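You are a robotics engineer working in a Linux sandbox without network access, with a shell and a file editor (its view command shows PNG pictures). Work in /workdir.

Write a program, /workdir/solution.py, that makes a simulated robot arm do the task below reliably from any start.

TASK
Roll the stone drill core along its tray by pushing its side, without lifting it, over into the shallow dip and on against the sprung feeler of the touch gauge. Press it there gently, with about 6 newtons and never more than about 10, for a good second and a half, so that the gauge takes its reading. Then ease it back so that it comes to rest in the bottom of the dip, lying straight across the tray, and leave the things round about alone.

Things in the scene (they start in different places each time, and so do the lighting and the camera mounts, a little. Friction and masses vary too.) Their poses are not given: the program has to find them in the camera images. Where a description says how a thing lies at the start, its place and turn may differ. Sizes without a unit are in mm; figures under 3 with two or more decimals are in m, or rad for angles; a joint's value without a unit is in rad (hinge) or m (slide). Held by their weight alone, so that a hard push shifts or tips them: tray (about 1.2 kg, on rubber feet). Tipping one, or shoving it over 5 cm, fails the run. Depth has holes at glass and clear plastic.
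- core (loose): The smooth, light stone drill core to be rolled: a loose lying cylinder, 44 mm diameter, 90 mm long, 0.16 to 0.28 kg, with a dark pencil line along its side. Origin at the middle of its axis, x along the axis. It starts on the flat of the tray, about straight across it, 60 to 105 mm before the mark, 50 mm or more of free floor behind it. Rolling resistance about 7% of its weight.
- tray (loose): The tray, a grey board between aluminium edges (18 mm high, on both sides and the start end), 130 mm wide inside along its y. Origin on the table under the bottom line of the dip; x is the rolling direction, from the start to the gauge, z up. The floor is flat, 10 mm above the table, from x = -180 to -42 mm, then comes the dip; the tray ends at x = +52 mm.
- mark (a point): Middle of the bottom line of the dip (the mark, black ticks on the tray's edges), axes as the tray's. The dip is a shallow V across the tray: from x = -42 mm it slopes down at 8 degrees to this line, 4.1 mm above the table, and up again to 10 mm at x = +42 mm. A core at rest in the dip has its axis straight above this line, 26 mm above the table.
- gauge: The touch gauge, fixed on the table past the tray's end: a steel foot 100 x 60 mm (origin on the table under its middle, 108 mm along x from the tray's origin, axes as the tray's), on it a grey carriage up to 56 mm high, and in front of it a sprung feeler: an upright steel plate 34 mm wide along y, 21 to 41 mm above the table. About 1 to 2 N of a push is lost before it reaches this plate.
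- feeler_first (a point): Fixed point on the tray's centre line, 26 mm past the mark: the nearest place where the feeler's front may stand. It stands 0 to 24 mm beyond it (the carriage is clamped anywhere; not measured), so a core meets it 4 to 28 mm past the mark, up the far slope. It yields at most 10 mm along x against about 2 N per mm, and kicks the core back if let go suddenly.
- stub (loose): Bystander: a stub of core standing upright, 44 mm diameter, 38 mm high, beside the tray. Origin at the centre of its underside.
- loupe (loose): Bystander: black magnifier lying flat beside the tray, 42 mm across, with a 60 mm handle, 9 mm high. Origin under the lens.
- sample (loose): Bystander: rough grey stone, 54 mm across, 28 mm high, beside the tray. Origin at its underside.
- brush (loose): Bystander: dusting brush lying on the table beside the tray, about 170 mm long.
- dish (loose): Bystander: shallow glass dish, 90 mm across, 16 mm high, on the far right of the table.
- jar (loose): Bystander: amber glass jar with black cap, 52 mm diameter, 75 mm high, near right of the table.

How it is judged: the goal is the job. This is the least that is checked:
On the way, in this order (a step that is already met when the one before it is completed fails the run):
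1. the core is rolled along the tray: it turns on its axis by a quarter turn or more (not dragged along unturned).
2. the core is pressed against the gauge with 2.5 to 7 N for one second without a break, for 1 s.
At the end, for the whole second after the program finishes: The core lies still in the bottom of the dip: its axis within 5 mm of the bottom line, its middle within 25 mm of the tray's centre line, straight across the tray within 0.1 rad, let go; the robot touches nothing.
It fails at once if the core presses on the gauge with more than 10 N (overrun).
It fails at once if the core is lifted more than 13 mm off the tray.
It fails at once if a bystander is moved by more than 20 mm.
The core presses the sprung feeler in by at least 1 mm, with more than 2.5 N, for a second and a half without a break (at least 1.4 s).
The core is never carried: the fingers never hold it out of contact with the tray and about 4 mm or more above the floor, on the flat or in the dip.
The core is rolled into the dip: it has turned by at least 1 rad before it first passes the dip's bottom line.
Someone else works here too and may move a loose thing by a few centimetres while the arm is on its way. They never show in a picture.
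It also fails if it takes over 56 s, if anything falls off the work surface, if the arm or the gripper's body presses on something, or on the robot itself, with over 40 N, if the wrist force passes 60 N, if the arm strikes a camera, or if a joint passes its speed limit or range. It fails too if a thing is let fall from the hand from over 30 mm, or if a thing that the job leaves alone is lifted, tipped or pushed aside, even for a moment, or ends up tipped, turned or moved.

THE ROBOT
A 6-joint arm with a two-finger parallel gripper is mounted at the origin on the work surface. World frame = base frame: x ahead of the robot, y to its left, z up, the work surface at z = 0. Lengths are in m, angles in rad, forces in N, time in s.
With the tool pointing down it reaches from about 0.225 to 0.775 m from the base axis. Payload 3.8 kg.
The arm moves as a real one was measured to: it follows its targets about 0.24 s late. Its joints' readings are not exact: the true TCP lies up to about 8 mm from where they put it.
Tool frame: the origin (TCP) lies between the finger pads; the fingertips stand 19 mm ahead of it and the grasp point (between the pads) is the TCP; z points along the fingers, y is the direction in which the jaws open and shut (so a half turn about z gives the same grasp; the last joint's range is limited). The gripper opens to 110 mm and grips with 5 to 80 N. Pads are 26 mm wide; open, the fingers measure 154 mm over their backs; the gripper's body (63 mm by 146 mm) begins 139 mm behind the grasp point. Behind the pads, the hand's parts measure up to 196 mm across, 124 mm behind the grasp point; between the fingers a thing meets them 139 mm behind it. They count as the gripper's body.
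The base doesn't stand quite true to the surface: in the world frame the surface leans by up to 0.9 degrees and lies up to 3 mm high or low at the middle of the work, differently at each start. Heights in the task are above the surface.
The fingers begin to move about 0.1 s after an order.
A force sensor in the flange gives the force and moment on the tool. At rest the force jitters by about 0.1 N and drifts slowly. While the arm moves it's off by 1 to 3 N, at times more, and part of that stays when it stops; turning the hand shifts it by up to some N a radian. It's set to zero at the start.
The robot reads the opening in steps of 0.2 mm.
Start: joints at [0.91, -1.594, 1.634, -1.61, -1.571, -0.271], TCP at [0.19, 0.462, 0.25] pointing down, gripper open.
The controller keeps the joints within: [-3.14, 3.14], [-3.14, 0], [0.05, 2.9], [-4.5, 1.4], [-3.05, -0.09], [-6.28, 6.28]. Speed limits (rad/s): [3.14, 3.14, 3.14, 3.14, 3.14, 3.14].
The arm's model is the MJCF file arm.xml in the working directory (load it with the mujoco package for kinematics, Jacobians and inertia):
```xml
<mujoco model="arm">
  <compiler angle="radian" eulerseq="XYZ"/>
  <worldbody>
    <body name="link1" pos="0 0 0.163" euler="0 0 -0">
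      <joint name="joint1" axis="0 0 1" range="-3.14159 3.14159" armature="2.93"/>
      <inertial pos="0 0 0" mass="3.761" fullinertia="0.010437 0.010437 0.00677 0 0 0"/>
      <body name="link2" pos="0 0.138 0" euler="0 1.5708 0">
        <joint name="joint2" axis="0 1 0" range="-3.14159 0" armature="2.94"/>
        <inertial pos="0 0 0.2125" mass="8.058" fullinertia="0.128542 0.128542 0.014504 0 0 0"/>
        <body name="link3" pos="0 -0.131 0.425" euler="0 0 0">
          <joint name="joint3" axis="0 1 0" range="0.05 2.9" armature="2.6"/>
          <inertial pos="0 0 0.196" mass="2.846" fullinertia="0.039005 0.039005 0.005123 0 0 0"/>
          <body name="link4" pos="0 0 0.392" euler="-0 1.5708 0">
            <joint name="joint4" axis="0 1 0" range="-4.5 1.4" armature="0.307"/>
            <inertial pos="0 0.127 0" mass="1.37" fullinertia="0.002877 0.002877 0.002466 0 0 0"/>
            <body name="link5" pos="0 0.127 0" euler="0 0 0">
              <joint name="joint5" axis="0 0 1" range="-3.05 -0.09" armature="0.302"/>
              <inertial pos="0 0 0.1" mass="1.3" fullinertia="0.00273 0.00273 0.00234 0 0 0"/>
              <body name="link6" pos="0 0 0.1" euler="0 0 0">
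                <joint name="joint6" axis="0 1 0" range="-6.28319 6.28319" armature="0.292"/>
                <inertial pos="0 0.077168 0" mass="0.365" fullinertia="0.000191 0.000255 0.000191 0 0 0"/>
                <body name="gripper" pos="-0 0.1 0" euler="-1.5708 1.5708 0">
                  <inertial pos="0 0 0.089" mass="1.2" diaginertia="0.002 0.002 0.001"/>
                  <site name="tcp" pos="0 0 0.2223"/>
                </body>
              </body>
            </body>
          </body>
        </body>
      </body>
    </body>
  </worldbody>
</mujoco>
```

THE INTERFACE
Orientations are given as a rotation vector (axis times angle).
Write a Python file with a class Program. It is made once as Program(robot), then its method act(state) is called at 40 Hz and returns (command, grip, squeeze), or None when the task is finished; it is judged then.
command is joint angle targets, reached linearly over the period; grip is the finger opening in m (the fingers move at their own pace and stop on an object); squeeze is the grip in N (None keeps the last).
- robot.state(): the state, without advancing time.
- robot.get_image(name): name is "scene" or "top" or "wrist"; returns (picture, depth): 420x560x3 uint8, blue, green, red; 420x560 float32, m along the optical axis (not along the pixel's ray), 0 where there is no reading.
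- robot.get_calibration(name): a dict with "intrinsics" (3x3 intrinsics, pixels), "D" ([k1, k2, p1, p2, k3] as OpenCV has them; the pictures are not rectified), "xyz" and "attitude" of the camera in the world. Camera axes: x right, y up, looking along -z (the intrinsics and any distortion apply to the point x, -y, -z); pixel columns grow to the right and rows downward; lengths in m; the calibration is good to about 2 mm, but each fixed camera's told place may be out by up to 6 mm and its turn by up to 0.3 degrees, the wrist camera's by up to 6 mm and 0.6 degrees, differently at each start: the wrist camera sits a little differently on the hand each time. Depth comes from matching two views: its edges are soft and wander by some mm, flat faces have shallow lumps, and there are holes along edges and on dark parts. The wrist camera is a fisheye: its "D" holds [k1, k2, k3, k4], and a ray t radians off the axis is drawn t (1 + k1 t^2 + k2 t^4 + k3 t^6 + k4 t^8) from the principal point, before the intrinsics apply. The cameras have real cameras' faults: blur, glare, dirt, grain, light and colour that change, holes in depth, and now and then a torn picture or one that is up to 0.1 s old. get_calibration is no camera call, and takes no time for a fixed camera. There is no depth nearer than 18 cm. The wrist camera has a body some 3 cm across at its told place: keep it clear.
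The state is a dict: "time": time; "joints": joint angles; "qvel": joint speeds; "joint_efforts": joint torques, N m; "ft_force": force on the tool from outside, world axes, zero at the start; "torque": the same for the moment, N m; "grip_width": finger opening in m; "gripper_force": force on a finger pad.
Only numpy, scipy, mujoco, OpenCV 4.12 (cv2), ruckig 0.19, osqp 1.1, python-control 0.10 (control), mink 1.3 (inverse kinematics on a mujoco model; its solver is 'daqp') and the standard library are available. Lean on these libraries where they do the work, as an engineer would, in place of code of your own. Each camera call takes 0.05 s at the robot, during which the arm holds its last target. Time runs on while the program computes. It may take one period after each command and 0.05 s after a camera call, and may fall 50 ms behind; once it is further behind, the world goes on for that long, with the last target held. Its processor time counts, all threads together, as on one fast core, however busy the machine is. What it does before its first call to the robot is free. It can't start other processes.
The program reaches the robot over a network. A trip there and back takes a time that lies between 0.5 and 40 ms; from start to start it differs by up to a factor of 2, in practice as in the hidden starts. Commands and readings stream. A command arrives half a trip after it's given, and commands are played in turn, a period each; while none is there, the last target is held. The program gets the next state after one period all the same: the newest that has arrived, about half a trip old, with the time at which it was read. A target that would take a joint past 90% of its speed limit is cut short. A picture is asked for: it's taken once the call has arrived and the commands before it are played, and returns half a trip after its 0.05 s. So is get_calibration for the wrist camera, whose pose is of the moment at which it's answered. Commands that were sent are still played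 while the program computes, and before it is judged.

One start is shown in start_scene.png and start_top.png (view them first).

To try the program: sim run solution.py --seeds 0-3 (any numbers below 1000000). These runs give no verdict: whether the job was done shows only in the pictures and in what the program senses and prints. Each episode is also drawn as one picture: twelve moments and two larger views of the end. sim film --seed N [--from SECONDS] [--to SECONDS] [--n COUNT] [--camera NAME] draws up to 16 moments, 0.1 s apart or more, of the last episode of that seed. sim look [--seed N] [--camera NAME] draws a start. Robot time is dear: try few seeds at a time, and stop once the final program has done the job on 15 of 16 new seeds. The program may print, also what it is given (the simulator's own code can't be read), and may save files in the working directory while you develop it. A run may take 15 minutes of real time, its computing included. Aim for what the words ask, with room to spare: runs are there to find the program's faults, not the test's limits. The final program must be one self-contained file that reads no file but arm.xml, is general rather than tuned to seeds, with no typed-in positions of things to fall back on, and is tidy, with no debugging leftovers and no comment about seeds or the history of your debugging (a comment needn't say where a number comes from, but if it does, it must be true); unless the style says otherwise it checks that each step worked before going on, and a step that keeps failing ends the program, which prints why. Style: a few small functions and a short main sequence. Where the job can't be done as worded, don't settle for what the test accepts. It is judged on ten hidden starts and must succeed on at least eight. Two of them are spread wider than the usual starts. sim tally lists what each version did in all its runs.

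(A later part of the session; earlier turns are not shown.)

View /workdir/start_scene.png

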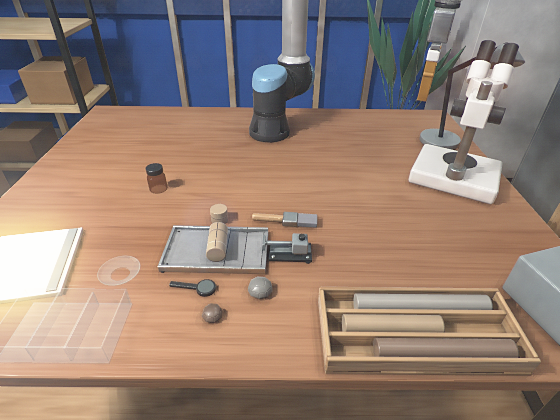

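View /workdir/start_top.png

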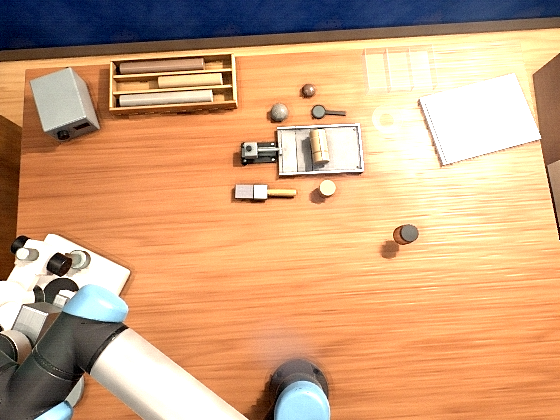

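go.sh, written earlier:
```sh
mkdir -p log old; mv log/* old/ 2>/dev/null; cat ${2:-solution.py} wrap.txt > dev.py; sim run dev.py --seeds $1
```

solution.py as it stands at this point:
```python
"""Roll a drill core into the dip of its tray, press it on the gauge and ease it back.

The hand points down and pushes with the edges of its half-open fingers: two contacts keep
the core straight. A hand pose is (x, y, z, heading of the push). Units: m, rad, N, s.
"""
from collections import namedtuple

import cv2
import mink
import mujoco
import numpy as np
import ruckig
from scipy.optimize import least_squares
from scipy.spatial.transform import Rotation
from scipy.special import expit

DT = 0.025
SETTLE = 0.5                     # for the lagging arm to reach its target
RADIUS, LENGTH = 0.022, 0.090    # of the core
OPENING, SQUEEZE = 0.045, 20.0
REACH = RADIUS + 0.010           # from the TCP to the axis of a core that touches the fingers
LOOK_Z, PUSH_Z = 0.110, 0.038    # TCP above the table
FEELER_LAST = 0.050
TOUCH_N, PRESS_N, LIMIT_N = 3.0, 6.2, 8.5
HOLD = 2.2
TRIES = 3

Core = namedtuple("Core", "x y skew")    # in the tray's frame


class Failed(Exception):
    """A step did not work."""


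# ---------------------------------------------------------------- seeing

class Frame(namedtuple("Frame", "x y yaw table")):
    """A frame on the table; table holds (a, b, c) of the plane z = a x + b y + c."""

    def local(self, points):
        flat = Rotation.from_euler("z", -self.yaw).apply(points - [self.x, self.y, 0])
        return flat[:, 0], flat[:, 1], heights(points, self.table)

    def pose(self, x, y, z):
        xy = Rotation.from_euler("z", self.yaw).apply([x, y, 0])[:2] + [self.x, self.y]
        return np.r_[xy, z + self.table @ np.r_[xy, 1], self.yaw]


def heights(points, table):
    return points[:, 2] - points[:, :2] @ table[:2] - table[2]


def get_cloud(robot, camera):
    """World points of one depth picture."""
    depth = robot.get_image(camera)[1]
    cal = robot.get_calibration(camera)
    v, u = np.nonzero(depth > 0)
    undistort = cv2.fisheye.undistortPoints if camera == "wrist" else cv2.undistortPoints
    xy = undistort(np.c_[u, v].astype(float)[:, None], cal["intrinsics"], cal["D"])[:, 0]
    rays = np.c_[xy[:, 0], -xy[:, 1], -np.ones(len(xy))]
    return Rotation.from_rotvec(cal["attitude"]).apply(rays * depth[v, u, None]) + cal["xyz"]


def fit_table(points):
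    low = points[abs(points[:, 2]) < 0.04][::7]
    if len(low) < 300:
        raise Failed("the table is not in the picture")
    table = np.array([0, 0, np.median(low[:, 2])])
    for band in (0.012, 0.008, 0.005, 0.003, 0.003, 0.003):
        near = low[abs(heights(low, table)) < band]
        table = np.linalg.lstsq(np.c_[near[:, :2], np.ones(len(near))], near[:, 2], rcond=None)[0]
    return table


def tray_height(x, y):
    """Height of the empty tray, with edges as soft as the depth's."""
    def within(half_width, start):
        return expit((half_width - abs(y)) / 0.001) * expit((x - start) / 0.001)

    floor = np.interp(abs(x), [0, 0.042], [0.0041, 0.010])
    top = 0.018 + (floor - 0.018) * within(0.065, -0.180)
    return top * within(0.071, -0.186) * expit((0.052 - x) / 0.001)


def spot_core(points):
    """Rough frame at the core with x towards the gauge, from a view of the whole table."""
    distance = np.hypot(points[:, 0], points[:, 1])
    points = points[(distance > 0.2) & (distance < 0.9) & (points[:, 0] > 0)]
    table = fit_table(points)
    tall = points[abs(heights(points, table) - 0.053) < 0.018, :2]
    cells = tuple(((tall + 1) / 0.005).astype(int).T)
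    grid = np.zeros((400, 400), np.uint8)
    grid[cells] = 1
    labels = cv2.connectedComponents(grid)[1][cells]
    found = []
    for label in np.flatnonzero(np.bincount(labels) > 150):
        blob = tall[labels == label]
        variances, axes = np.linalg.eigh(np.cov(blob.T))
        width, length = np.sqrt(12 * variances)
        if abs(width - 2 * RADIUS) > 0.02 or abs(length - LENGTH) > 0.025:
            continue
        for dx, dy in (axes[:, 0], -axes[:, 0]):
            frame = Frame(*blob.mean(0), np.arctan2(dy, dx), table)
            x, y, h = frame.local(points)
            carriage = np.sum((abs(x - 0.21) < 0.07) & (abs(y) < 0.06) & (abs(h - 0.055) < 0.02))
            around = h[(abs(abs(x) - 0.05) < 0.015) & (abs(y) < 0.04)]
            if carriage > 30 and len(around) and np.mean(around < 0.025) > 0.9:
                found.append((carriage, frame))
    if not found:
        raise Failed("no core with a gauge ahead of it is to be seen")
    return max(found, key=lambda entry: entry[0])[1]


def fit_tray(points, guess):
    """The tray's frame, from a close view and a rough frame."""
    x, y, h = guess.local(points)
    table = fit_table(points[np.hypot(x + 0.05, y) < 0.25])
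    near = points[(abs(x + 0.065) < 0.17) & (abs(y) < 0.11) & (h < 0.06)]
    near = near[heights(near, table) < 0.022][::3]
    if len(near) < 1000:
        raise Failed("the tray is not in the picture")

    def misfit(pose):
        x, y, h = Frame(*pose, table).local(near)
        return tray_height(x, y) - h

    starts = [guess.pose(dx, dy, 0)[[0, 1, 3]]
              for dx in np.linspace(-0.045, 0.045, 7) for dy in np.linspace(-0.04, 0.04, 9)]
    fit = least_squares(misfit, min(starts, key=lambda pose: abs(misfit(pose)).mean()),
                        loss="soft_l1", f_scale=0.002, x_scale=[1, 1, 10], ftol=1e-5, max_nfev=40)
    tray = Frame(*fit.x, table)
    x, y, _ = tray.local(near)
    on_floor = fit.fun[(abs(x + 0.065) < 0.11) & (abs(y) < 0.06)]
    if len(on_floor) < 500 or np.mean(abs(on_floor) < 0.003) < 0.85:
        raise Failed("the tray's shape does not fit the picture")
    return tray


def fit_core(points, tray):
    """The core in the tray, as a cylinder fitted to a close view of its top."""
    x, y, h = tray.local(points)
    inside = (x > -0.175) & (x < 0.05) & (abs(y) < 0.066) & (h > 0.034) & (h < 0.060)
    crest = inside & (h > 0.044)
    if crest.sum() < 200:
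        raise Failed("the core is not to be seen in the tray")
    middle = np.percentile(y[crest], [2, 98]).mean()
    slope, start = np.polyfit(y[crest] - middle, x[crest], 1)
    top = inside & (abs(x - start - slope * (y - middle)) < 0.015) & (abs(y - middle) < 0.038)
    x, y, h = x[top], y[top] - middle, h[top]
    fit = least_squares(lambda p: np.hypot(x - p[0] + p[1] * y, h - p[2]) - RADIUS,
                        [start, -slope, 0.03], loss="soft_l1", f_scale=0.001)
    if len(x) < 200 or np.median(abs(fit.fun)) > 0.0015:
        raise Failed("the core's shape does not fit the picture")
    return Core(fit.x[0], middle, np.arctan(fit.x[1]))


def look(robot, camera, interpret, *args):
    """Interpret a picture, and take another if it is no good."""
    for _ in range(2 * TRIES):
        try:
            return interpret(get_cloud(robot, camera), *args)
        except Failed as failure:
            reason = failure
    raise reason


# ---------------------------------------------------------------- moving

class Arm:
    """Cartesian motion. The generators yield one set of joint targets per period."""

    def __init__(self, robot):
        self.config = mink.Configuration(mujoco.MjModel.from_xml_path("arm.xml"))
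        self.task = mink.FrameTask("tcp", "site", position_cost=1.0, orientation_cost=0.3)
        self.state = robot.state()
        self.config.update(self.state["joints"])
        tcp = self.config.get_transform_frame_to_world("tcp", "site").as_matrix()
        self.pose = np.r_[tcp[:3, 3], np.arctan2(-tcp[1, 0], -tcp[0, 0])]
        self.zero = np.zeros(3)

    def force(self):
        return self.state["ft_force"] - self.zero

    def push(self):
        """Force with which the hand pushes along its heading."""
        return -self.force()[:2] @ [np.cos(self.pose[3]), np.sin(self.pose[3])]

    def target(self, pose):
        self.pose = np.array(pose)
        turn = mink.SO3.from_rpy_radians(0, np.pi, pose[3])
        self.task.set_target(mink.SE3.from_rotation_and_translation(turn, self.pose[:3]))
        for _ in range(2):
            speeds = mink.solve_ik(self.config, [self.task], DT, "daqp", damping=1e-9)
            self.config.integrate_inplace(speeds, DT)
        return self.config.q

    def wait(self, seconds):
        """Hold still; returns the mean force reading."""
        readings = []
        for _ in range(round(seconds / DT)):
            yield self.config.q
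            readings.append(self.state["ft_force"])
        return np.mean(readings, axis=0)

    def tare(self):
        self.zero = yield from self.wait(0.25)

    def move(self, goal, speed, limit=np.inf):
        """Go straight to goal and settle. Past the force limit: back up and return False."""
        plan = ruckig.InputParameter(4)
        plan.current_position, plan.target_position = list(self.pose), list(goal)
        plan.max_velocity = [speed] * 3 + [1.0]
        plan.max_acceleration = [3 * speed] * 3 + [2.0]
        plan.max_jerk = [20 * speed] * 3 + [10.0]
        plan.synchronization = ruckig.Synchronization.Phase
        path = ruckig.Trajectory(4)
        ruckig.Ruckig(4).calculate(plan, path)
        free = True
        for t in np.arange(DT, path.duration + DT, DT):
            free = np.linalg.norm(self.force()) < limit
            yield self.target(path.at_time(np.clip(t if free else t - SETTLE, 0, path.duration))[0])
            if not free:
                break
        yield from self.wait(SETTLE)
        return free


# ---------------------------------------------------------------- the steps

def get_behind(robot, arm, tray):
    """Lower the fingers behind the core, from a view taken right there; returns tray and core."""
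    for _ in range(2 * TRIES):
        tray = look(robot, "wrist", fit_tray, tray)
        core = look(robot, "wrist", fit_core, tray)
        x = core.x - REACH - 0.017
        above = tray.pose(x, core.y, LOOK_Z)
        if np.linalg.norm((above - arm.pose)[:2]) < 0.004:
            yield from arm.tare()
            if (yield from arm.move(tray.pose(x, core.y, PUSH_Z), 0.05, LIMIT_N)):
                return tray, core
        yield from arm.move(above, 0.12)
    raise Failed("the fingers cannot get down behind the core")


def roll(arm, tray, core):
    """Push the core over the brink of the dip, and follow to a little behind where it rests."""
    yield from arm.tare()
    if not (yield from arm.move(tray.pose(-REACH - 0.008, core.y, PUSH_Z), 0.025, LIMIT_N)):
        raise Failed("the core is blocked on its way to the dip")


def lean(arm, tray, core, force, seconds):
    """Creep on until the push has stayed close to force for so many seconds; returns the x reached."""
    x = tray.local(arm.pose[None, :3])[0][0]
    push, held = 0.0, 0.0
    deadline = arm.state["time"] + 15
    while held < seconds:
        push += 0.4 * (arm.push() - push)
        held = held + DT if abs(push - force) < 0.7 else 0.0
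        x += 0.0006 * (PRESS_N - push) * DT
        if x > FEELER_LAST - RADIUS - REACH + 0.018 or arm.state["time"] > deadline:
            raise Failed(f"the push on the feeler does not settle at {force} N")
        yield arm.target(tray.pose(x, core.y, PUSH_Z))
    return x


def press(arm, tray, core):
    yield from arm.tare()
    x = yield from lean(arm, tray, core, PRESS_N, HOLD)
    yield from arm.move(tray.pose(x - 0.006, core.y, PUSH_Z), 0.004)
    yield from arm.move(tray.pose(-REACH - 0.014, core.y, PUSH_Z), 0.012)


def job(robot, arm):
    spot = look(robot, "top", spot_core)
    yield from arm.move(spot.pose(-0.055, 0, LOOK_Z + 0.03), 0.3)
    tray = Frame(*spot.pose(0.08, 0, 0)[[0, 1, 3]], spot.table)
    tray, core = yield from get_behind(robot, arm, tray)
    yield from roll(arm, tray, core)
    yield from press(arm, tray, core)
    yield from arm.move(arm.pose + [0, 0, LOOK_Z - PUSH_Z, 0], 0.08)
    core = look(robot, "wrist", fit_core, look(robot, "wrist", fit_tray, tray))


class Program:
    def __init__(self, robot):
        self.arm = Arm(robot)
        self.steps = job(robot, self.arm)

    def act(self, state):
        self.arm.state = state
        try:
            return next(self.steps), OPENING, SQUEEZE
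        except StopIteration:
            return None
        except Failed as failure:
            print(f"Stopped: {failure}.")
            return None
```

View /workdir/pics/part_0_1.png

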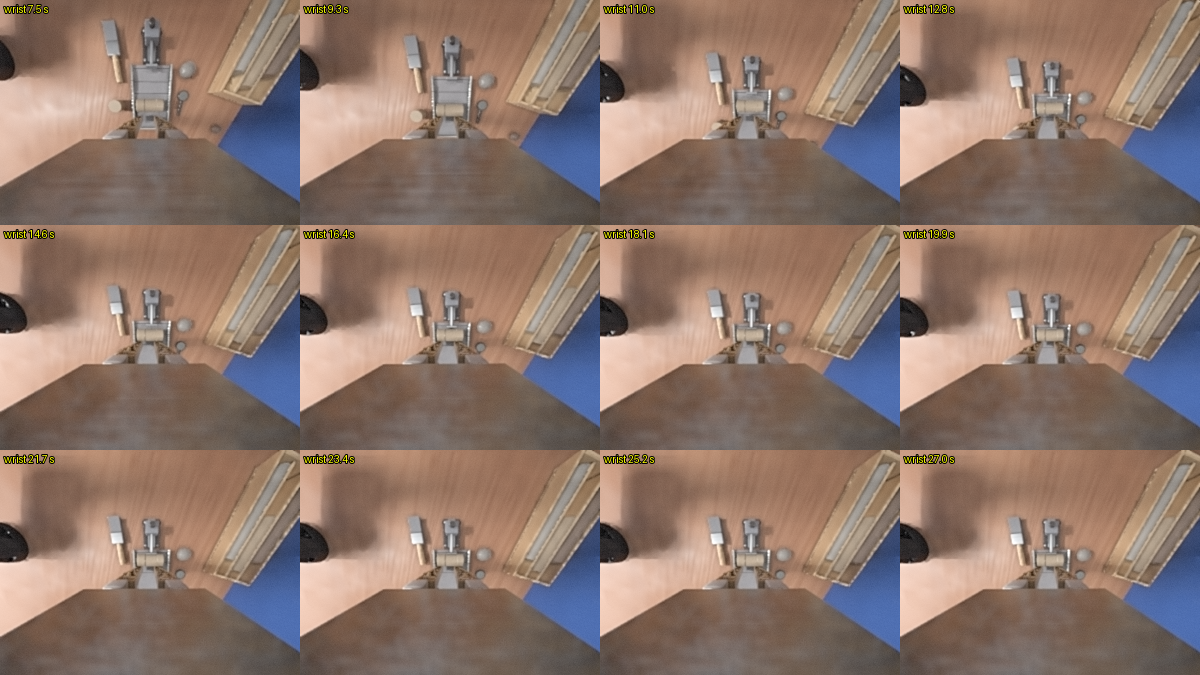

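```bash
cd /workdir; sed 's/^OPENING, SQUEEZE = .*/OPENING, SQUEEZE = 0.0, 30.0/' solution.py > varA.py; sh go.sh 0-2 varA.py | grep -v drawn; python pl.py
```

View /workdir/p0.png

```text
seed 0: ran (34.48 s, 0.1 s of it while the program computed)
  peaks (forces smoothed over 0.04 s; joint_speed as a share of its limit): {'wrist_N': 7.06, 'joint_speed': 0.29}
  printed:
    0.1 spot_core [0.5105 0.0312 1.2276]
    2.9 fit_tray [0.5252 0.0935 1.2652]
    3.0 fit_core [-0.066   0.0018  0.0033]
    4.4 fit_tray [0.5255 0.0937 1.2638]
    4.5 fit_core [-0.0663  0.0016  0.0094]
    33.0 fit_tray [0.5256 0.0923 1.2678]
    33.2 fit_core [-0.0011  0.0019 -0.0076]
    log/510_122.pkl
seed 1: ran (29.83 s, 0.11 s of it while the program computed)
  peaks (forces smoothed over 0.04 s; joint_speed as a share of its limit): {'wrist_N': 6.41, 'joint_speed': 0.41}
  printed:
    0.1 spot_core [0.5704 0.0151 1.8941]
    2.9 fit_tray [0.5476 0.0898 1.8814]
    3.0 fit_core [-0.0879  0.0052 -0.0014]
    4.3 fit_tray [0.5478 0.0902 1.8773]
    4.4 fit_core [-0.0881  0.0048  0.006 ]
    28.4 fit_tray [0.5486 0.0893 1.8793]
    28.5 fit_core [-0.0012  0.0056 -0.021 ]
    log/570_189.pkl
seed 2: ran (31.79 s, 0.11 s of it while the program computed)
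  peaks (forces smoothed over 0.04 s; joint_speed as a share of its limit): {'wrist_N': 6.82, 'joint_speed': 0.4}
  printed:
    0.1 spot_core [0.4699 0.0189 1.8295]
    2.9 fit_tray [0.4454 0.0884 1.7927]
    3.0 fit_core [-0.0753 -0.0017 -0.0396]
    4.4 fit_tray [0.4453 0.0891 1.7919]
    4.5 fit_core [-0.0763 -0.0017 -0.0519]
    30.4 fit_tray [0.4453 0.0876 1.7932]
    30.5 fit_core [-0.0009 -0.0073 -0.0082]
    log/469_182.pkl
3 run
```

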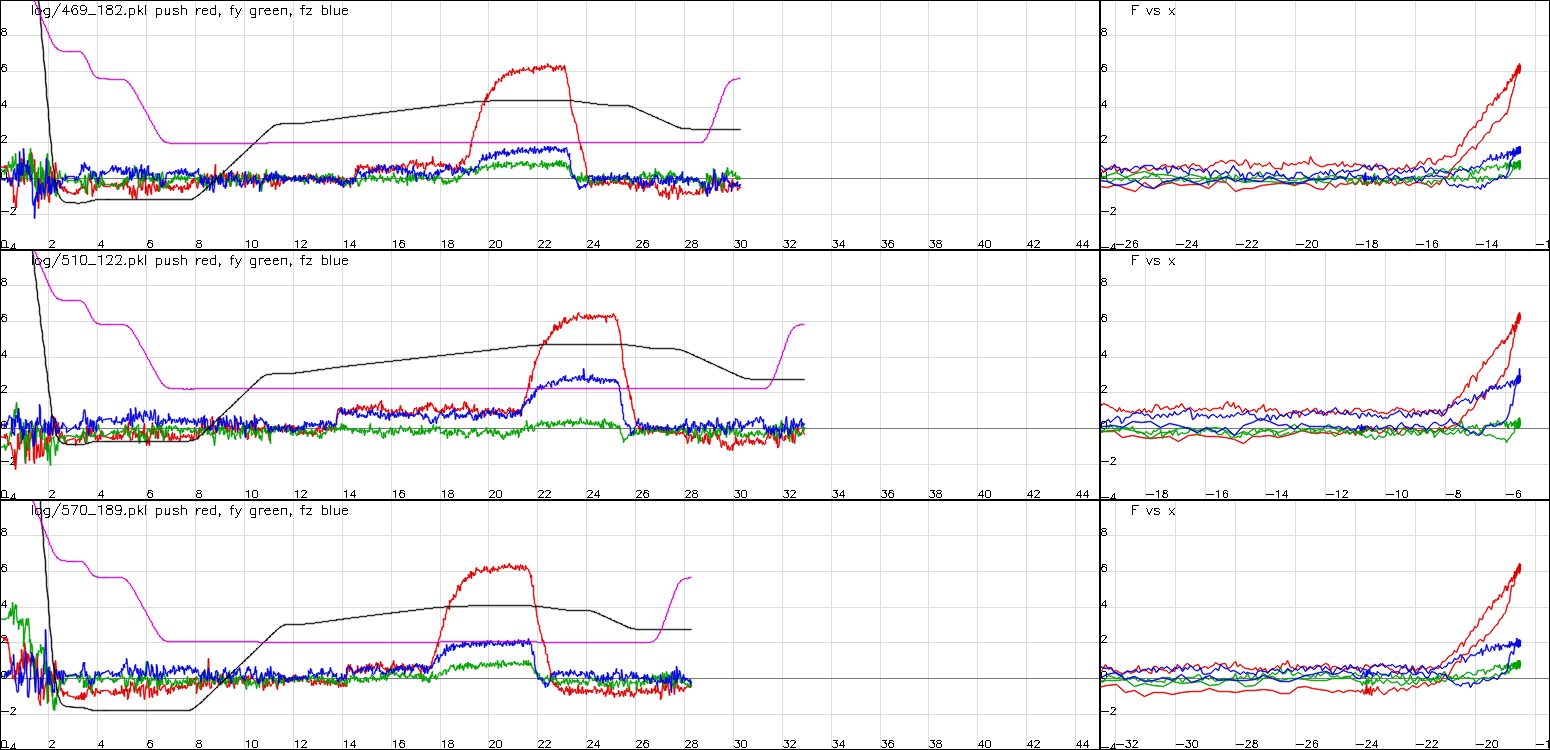

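```bash
cd /workdir; python - <<'E'
s=open('solution.py').read()
def rep(a,b):
    global s
    assert s.count(a)==1,a
    s=s.replace(a,b)
def between(a,b,new):
    global s
    i=s.index(a);j=s.index(b,i);s=s[:i]+new+s[j:]
between('The hand points down','"""\nfrom','''The hand points down and pushes with the edge of its shut fingers, wrist camera ahead.
A hand pose is (x, y, z, heading of the push). Units: m, rad, N, s.
''')
between('OPENING, SQ','Core = ','''OPENING, SQUEEZE = 0.0, 30.0
REACH = RADIUS + 0.010           # from the TCP to the axis of a core that touches the fingers
LOOK_Z = 0.095                   # TCP heights above the table: fingertips clear of the core,
RIM_Z = 0.046                    # clear of the tray's rim,
PUSH_Z = 0.038                   # and between the tray's floor and the core's axis
FEELER_END = 0.060               # the farthest that the feeler's front can be, pressed home
PRESS_N = 6.8                    # at the hand; 1 to 2 N less reaches the feeler
BLOCKED_N = 7.0                  # on moves that should meet next to no resistance
CREEP = 0.00055                  # m/s for each newton that the push is short
HOLD = 1.8
LAST_PRESS_TIME = 37.0           # a press begun later leaves no time to finish
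TRIES = 3

''')
between('            carriage = np.sum','    if not found','''            on_core = h[(abs(x) < 0.012) & (abs(y) < 0.036)]
            on_floor = h[(abs(abs(x) - 0.05) < 0.015) & (abs(y) < 0.06)]
            gauge = np.sum((abs(x - 0.18) < 0.09) & (abs(y) < 0.05) & (abs(h - 0.04) < 0.02))
            if (np.sum(on_core > 0.042) > 0.8 * len(on_core)
                    and np.sum(abs(on_floor - 0.011) < 0.009) > 0.6 * len(on_floor) and gauge > 100):
                found.append((gauge, frame))
''')
rep('''    if crest.sum() < 200:
''','''    if crest.any():
        crest &= abs(x - np.median(x[crest])) < RADIUS
    if crest.sum() < 400:
''')
between('def look(','# -----','''def look(robot, interpret, *args, cameras=("wrist", "wrist")):
    """Interpret a picture, and take another if it is no good."""
    for camera in cameras * TRIES:
        try:
            return interpret(get_cloud(robot, camera), *args)
        except Failed as failure:
            reason = failure
    raise reason


''')
between('def get_behind','class Program','''def find_tray(robot, arm):
    """Spot the core from afar, go there and measure the tray from close by."""
    spot = look(robot, spot_core, cameras=("top", "scene"))
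    yield from arm.move(spot.pose(-0.075, 0, LOOK_Z + 0.05), 0.3)
    return look(robot, fit_tray, Frame(*spot.pose(0.08, 0, 0)[[0, 1, 3]], spot.table))


def get_behind(robot, arm, tray):
    """Lower the fingers behind the core, once a picture from right above confirms the place."""
    for _ in range(2 * TRIES):
        core = look(robot, fit_core, tray)
        x = core.x - REACH - 0.017
        above = tray.pose(x, core.y, LOOK_Z)
        if np.linalg.norm((above - arm.pose)[:3]) < 0.004:
            z = np.interp(x, [-0.162, -0.155], [RIM_Z, PUSH_Z])
            yield from arm.tare()
            if (yield from arm.move(tray.pose(x, core.y, z), 0.04, BLOCKED_N)):
                return
        yield from arm.move(above, 0.12)
    raise Failed("the fingers cannot get down behind the core")


def lift(arm, tray):
    x, y, _ = tray.local(arm.pose[:3])
    yield from arm.move(tray.pose(x, y, LOOK_Z), 0.08)


def roll_into_dip(robot, arm, tray):
    """Push the core's middle over the brink of the dip; it runs down the slope by itself."""
    for _ in range(TRIES):
        yield from get_behind(robot, arm, tray)
        core = look(robot, fit_core, tray)
        x, y, z = tray.local(arm.pose[:3])
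        if abs(core.y - y) > 0.005:
            yield from arm.move(tray.pose(x, core.y, z), 0.04, BLOCKED_N)
        yield from arm.tare()
        free = yield from arm.move(tray.pose(-0.025 - REACH, core.y, PUSH_Z), 0.025, BLOCKED_N)
        if free and look(robot, fit_core, tray).x > -0.015:
            return
        yield from lift(arm, tray)
    raise Failed("the core does not roll into the dip")


def lean(arm, tray):
    """Creep on until the push has been steady for HOLD, then let the feeler out. True if it was."""
    x = tray.local(arm.pose[:3])[0]
    push = held = loaded = 0.0
    while (held < HOLD and loaded < 3 * HOLD and x + REACH + RADIUS < FEELER_END + 0.005):
        push += 0.4 * (arm.push() - push)
        held = held + DT if abs(push - PRESS_N) < 0.7 else 0.0
        loaded += DT * (push > PRESS_N / 2)
        x += CREEP * (PRESS_N - max(push, 0)) * DT
        yield arm.target(tray.pose(x, 0, PUSH_Z))
    yield from arm.move(tray.pose(x - 0.005, 0, PUSH_Z), 0.004)
    return held >= HOLD


def press(robot, arm, tray):
    """Press on the centre line, where the feeler's plate also squares the core, and ease back."""
    clear = tray.pose(-REACH - 0.010, 0, PUSH_Z)
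    if not (yield from arm.move(clear, 0.03, BLOCKED_N)):
        raise Failed("the fingers are blocked in the dip")
    yield from arm.tare()
    read = False
    for _ in range(TRIES):
        read |= yield from lean(arm, tray)
        if arm.state["time"] > LAST_PRESS_TIME or read and abs(look(robot, fit_core, tray).skew) < 0.06:
            break
    yield from arm.move(tray.pose(-REACH - 0.016, 0, PUSH_Z), 0.014)
    if not read:
        raise Failed("the push on the feeler does not become steady")


def check_rest(robot, tray):
    core = look(robot, fit_core, look(robot, fit_tray, tray))
    place = (f"{core.x * 1000:.1f} mm from the mark, {core.y * 1000:.1f} mm from the centre line, "
             f"{core.skew:.3f} rad askew")
    if abs(core.x) > 0.005 or abs(core.y) > 0.025 or abs(core.skew) > 0.1:
        raise Failed(f"the core has come to rest {place}")
    print(f"Done: the gauge was pressed and the core rests {place}.")


def job(robot, arm):
    tray = yield from find_tray(robot, arm)
    yield from roll_into_dip(robot, arm, tray)
    yield from press(robot, arm, tray)
    yield from lift(arm, tray)
    check_rest(robot, tray)


''')
rep("while (held < HOLD and loaded < 3 * HOLD and x + REACH + RADIUS < FEELER_END + 0.005):","while held < HOLD and loaded < 3 * HOLD and x + REACH + RADIUS < FEELER_END + 0.005:")
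rep("flat[:, 0], flat[:, 1]","flat[..., 0], flat[..., 1]")
rep("return points[:, 2] - points[:, :2] @","return points[..., 2] - points[..., :2] @")
open('solution.py','w').write(s)
w=open('wrap.txt').read()
w=w.replace("def look(robot,camera,f,*a):","def look(robot,f,*a,**k):").replace("_look(robot,camera,f,*a)","_look(robot,f,*a,**k)")
open('wrap.txt','w').write(w)
E
cat > off.py <<'E'
src=open('solution.py').read().replace("            if (np.sum(on_core","            print('     cand',np.round(frame[:3],2),np.mean(on_core>.042).round(2),np.mean(abs(on_floor-.011)<.009).round(2),gauge)\n            if (np.sum(on_core")
exec(src)
import pickle,glob
class R:
    def __init__(s,o):s.o=o
    def get_image(s,n):return s.o[n][:2]
    def get_calibration(s,n):return s.o[n][2]
for f in sorted(glob.glob('d/c*.pkl')):
    o=pickle.load(open(f,'rb'))
    for n in('top','top2','scene'):
        try:print(n,np.round(spot_core(get_cloud(R(o),n))[:3],3))
        except Failed as e:print(n,e)
rng=np.random.default_rng(0)
for f in sorted(glob.glob('d/h*.pkl')):
    O=pickle.load(open(f,'rb'));s=spot_core(get_cloud(R(O[0]),'top'));g=Frame(*s.pose(0.08,0,0)[[0,1,3]],s.table);P=get_cloud(R(O[1]),'wrist');T=fit_tray(P,g)
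    x,y,h=T.local(P)
    print('y',[round(1e3*np.median(h[(abs(abs(y)-v)<.0006)&(abs(x+.13)<.03)]),1) for v in np.arange(.058,.08,.002)])
    print('x',[round(1e3*np.median(h[(abs(x-v)<.0006)&(abs(abs(y)-.048)<.008)]),1) for v in np.arange(-.02,.066,.004)])
    for k in range(10):
        d=rng.uniform(-1,1,3)*[.05,.035,.25];p=T.pose(d[0],d[1],0)
        try:e=np.array(fit_tray(P,Frame(p[0],p[1],p[3]+d[2],s.table))[:3])-T[:3];print(d.round(3),e.round(4)) if abs(e*[1,1,.1]).max()>.0007 else 0
        except Failed as e:print(d,e)
E
python off.py
```

```text
     cand [ 0.57  0.02 -1.42] 1.0 0.98 1
     cand [0.57 0.02 1.73] 1.0 0.98 408
top [0.572 0.022 1.726]
     cand [ 0.57  0.02 -1.46] 0.97 0.99 1
     cand [0.57 0.02 1.68] 0.97 0.99 399
top2 [0.572 0.021 1.678]
     cand [ 0.58  0.02 -1.48] 0.64 0.72 0
     cand [0.58 0.02 1.66] 0.64 0.72 371
scene no core with a gauge ahead of it is to be seen
     cand [ 0.47  0.02 -1.31] 0.99 0.95 0
     cand [0.47 0.02 1.83] 0.99 0.95 436
top [0.47  0.019 1.83 ]
     cand [ 0.47  0.02 -1.3 ] 0.98 0.93 2
     cand [0.47 0.02 1.84] 0.98 0.93 379
top2 [0.467 0.019 1.844]
     cand [ 0.48  0.02 -1.43] 0.65 0.98 0
     cand [0.48 0.02 1.72] 0.65 0.98 319
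scene no core with a gauge ahead of it is to be seen
     cand [ 0.57  0.02 -1.25] 1.0 0.96 0
     cand [0.57 0.02 1.89] 1.0 0.96 388
top [0.57  0.015 1.894]
     cand [ 0.57  0.02 -1.22] 0.97 0.99 1
     cand [0.57 0.02 1.92] 0.97 0.99 351
top2 [0.571 0.016 1.918]
     cand [ 0.59  0.01 -1.25] 0.54 0.65 0
     cand [0.59 0.01 1.89] 0.54 0.65 411
scene no core with a gauge ahead of it is to be seen
     cand [ 0.51  0.03 -1.91] 1.0 0.91 3
     cand [0.51 0.03 1.23] 1.0 0.91 364
top [0.51  0.031 1.228]
     cand [ 0.51  0.03 -1.91] 0.99 0.93 2
     cand [0.51 0.03 1.23] 0.99 0.93 353
top2 [0.51  0.031 1.232]
     cand [ 0.51  0.03 -1.91] 0.8 0.98 0
     cand [0.51 0.03 1.23] 0.8 0.98 393
scene [0.51  0.034 1.228]
     cand [ 0.58  0.01 -1.69] 1.0 0.98 1
     cand [0.58 0.01 1.45] 1.0 0.98 342
top [0.576 0.015 1.448]
     cand [ 0.57  0.01 -1.75] 1.0 0.98 0
     cand [0.57 0.01 1.39] 1.0 0.98 354
top2 [0.574 0.015 1.389]
     cand [ 0.59  0.01 -1.81] 0.57 0.68 0
     cand [0.59 0.01 1.33] 0.57 0.68 422
scene no core with a gauge ahead of it is to be seen
     cand [ 0.63 -0.06 -1.72] 0.99 0.98 4
     cand [ 0.63 -0.06  1.42] 0.99 0.98 279
top [ 0.625 -0.062  1.423]
     cand [ 0.63 -0.06 -1.75] 0.99 0.97 2
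     cand [ 0.63 -0.06  1.39] 0.99 0.97 309
top2 [ 0.629 -0.063  1.392]
     cand [ 0.64 -0.06 -1.77] 0.63 0.71 0
     cand [ 0.64 -0.06  1.37] 0.63 0.71 512
scene no core with a gauge ahead of it is to be seen
     cand [ 0.47  0.02 -1.31] 0.99 0.95 0
     cand [0.47 0.02 1.83] 0.99 0.95 436
y [np.float64(10.4), np.float64(10.3), np.float64(10.4), np.float64(12.4), np.float64(16.3), np.float64(17.9), np.float64(15.5), np.float64(11.7), np.float64(3.7), np.float64(1.3), np.float64(0.1)]
x [np.float64(7.1), np.float64(6.7), np.float64(6.1), np.float64(5.5), np.float64(5.0), np.float64(4.3), np.float64(4.5), np.float64(5.9), np.float64(5.4), np.float64(6.8), np.float64(7.1), np.float64(7.5), np.float64(8.2), np.float64(8.5), np.float64(9.4), np.float64(10.1), np.float64(10.4), np.float64(10.1), np.float64(8.4), np.float64(3.2), np.float64(0.2), np.float64(0.5)]
     cand [ 0.51  0.03 -1.91] 1.0 0.91 3
     cand [0.51 0.03 1.23] 1.0 0.91 364
y [np.float64(10.2), np.float64(10.5), np.float64(10.4), np.float64(11.7), np.float64(15.4), np.float64(17.8), np.float64(15.5), np.float64(9.6), np.float64(5.4), np.float64(2.3), np.float64(0.6)]
x [np.float64(7.1), np.float64(6.6), np.float64(6.3), np.float64(5.5), np.float64(5.3), np.float64(4.7), np.float64(5.1), np.float64(6.1), np.float64(6.0), np.float64(6.4), np.float64(7.3), np.float64(8.0), np.float64(8.4), np.float64(8.9), np.float64(9.4), np.float64(9.8), np.float64(10.7), np.float64(10.6), np.float64(8.8), np.float64(3.3), np.float64(-0.5), np.float64(0.5)]
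     cand [ 0.57  0.02 -1.25] 1.0 0.96 0
     cand [0.57 0.02 1.89] 1.0 0.96 388
y [np.float64(10.4), np.float64(10.4), np.float64(10.2), np.float64(11.3), np.float64(16.1), np.float64(17.9), np.float64(15.5), np.float64(10.6), np.float64(6.2), np.float64(2.7), np.float64(0.5)]
x [np.float64(7.6), np.float64(6.0), np.float64(5.6), np.float64(6.0), np.float64(5.3), np.float64(4.3), np.float64(4.7), np.float64(5.9), np.float64(5.4), np.float64(5.4), np.float64(7.1), np.float64(7.9), np.float64(8.4), np.float64(8.3), np.float64(9.9), np.float64(9.6), np.float64(10.0), np.float64(10.1), np.float64(7.6), np.float64(2.8), np.float64(-0.4), np.float64(-0.2)]
```

```bash
cd /workdir; sed -i 's/(abs(y) < 0.036)\]/(abs(y) < 0.025)]/; s/np.sum(on_core > 0.042) > 0.8 /np.sum(on_core > 0.040) > 0.7 /; s/> 0.6 \* len(on_floor)/> 0.5 * len(on_floor)/; s/within(0.071, -0.186)/within(0.072, -0.187)/' solution.py; python off.py | grep -E '^(scene|top)' | grep -v top2
cp solution.py varB.py; cat >> varB.py <<'E'
_Q=Program
class Program(_Q):
    def __init__(s,r): _Q.__init__(s,r);s.r=r;s.last=np.zeros(2)
    def act(s,st):
        if s.arm.pose[2]<.052 and np.linalg.norm(s.arm.pose[:2]-s.last)>.005 and len(_L['im'])<24:
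            s.last=s.arm.pose[:2];_L['im'].append((st['time'],s.r.get_image('wrist')[0]))
        return _Q.act(s,st)
E
sh go.sh 3-5 varB.py | grep -v drawn; python pl.py; python -c "
import pickle,glob,cv2,numpy as np
R=[]
for f in sorted(glob.glob('log/*')):
    I=[cv2.putText(cv2.normalize(cv2.resize(i[115:235,260:335],None,fx=1.8,fy=1.8),None,0,255,32),'%.1f'%t,(2,12),0,.4,(0,0,255)) for t,i in pickle.load(open(f,'rb'))['im']];I+=[I[0]*0]*(24-len(I));R+=[np.hstack(I[:12]),np.hstack(I[12:])]
cv2.imwrite('m.png',np.vstack(R))"
```

View /workdir/p0.png

View /workdir/m.png

```text
top [0.572 0.022 1.726]
scene [0.578 0.025 1.663]
top [0.47  0.019 1.83 ]
scene [0.477 0.022 1.715]
top [0.57  0.015 1.894]
scene no core with a gauge ahead of it is to be seen
top [0.51  0.031 1.228]
scene [0.51  0.034 1.228]
top [0.576 0.015 1.448]
scene no core with a gauge ahead of it is to be seen
top [ 0.625 -0.062  1.423]
scene [ 0.64  -0.059  1.37 ]
seed 3: ran (32.13 s, 0.07 s of it while the program computed)
  peaks (forces smoothed over 0.04 s; joint_speed as a share of its limit): {'wrist_N': 7.19, 'joint_speed': 0.38}
  printed:
    0.1 spot_core [0.5715 0.0218 1.7261]
    3.0 fit_tray [0.5608 0.1118 1.6351]
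    3.1 fit_core [-0.0853 -0.0006  0.0417]
    4.6 fit_core [-0.0848 -0.0005  0.0362]
    7.5 fit_core [-0.0849 -0.0012  0.0354]
    13.4 fit_core [-0.0002  0.003  -0.0295]
    26.3 fit_core [ 0.0061  0.0027 -0.0099]
    30.7 fit_tray [0.5615 0.113  1.6391]
    30.8 fit_core [-0.0006  0.0044 -0.0216]
    Done: the gauge was pressed and the core rests -0.6 mm from the mark, 4.4 mm from the centre line, -0.022 rad askew.
    log/571_172.pkl
seed 4: ran (35.5 s, 0.1 s of it while the program computed)
  peaks (forces smoothed over 0.04 s; joint_speed as a share of its limit): {'wrist_N': 7.24, 'joint_speed': 0.31}
  printed:
    0.1 spot_core [ 0.6254 -0.0622  1.4227]
    3.3 fit_tray [0.6571 0.027  1.3094]
    3.4 fit_core [-0.0877  0.005   0.0554]
    4.8 fit_core [-0.0871  0.0039  0.0525]
    7.6 fit_core [-0.0871  0.0037  0.0609]
    13.2 fit_core [ 0.0058  0.0104 -0.0479]
    29.2 fit_core [0.0184 0.0104 0.0029]
    34.1 fit_tray [0.659  0.028  1.3099]
    34.2 fit_core [-0.0007  0.0128 -0.002 ]
    Done: the gauge was pressed and the core rests -0.7 mm from the mark, 12.8 mm from the centre line, -0.002 rad askew.
    log/625_142.pkl
seed 5: ran (30.87 s, 0.12 s of it while the program computed)
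  peaks (forces smoothed over 0.04 s; joint_speed as a share of its limit): {'wrist_N': 7.22, 'joint_speed': 0.33}
  printed:
    0.1 spot_core [0.5764 0.0146 1.4485]
    3.0 fit_tray [0.589  0.0927 1.4026]
    3.2 fit_core [-0.0706  0.0007 -0.04  ]
    4.7 fit_core [-0.0707 -0.0002 -0.0469]
    7.6 fit_core [-0.0706 -0.0006 -0.042 ]
    12.6 fit_core [-0.0004 -0.005   0.0307]
    25.0 fit_core [ 0.0089 -0.0053 -0.0015]
    29.4 fit_tray [0.5893 0.0923 1.3967]
    29.6 fit_core [-0.0014 -0.0046  0.0041]
    Done: the gauge was pressed and the core rests -1.4 mm from the mark, -4.6 mm from the centre line, 0.004 rad askew.
    log/576_144.pkl
3 run
```

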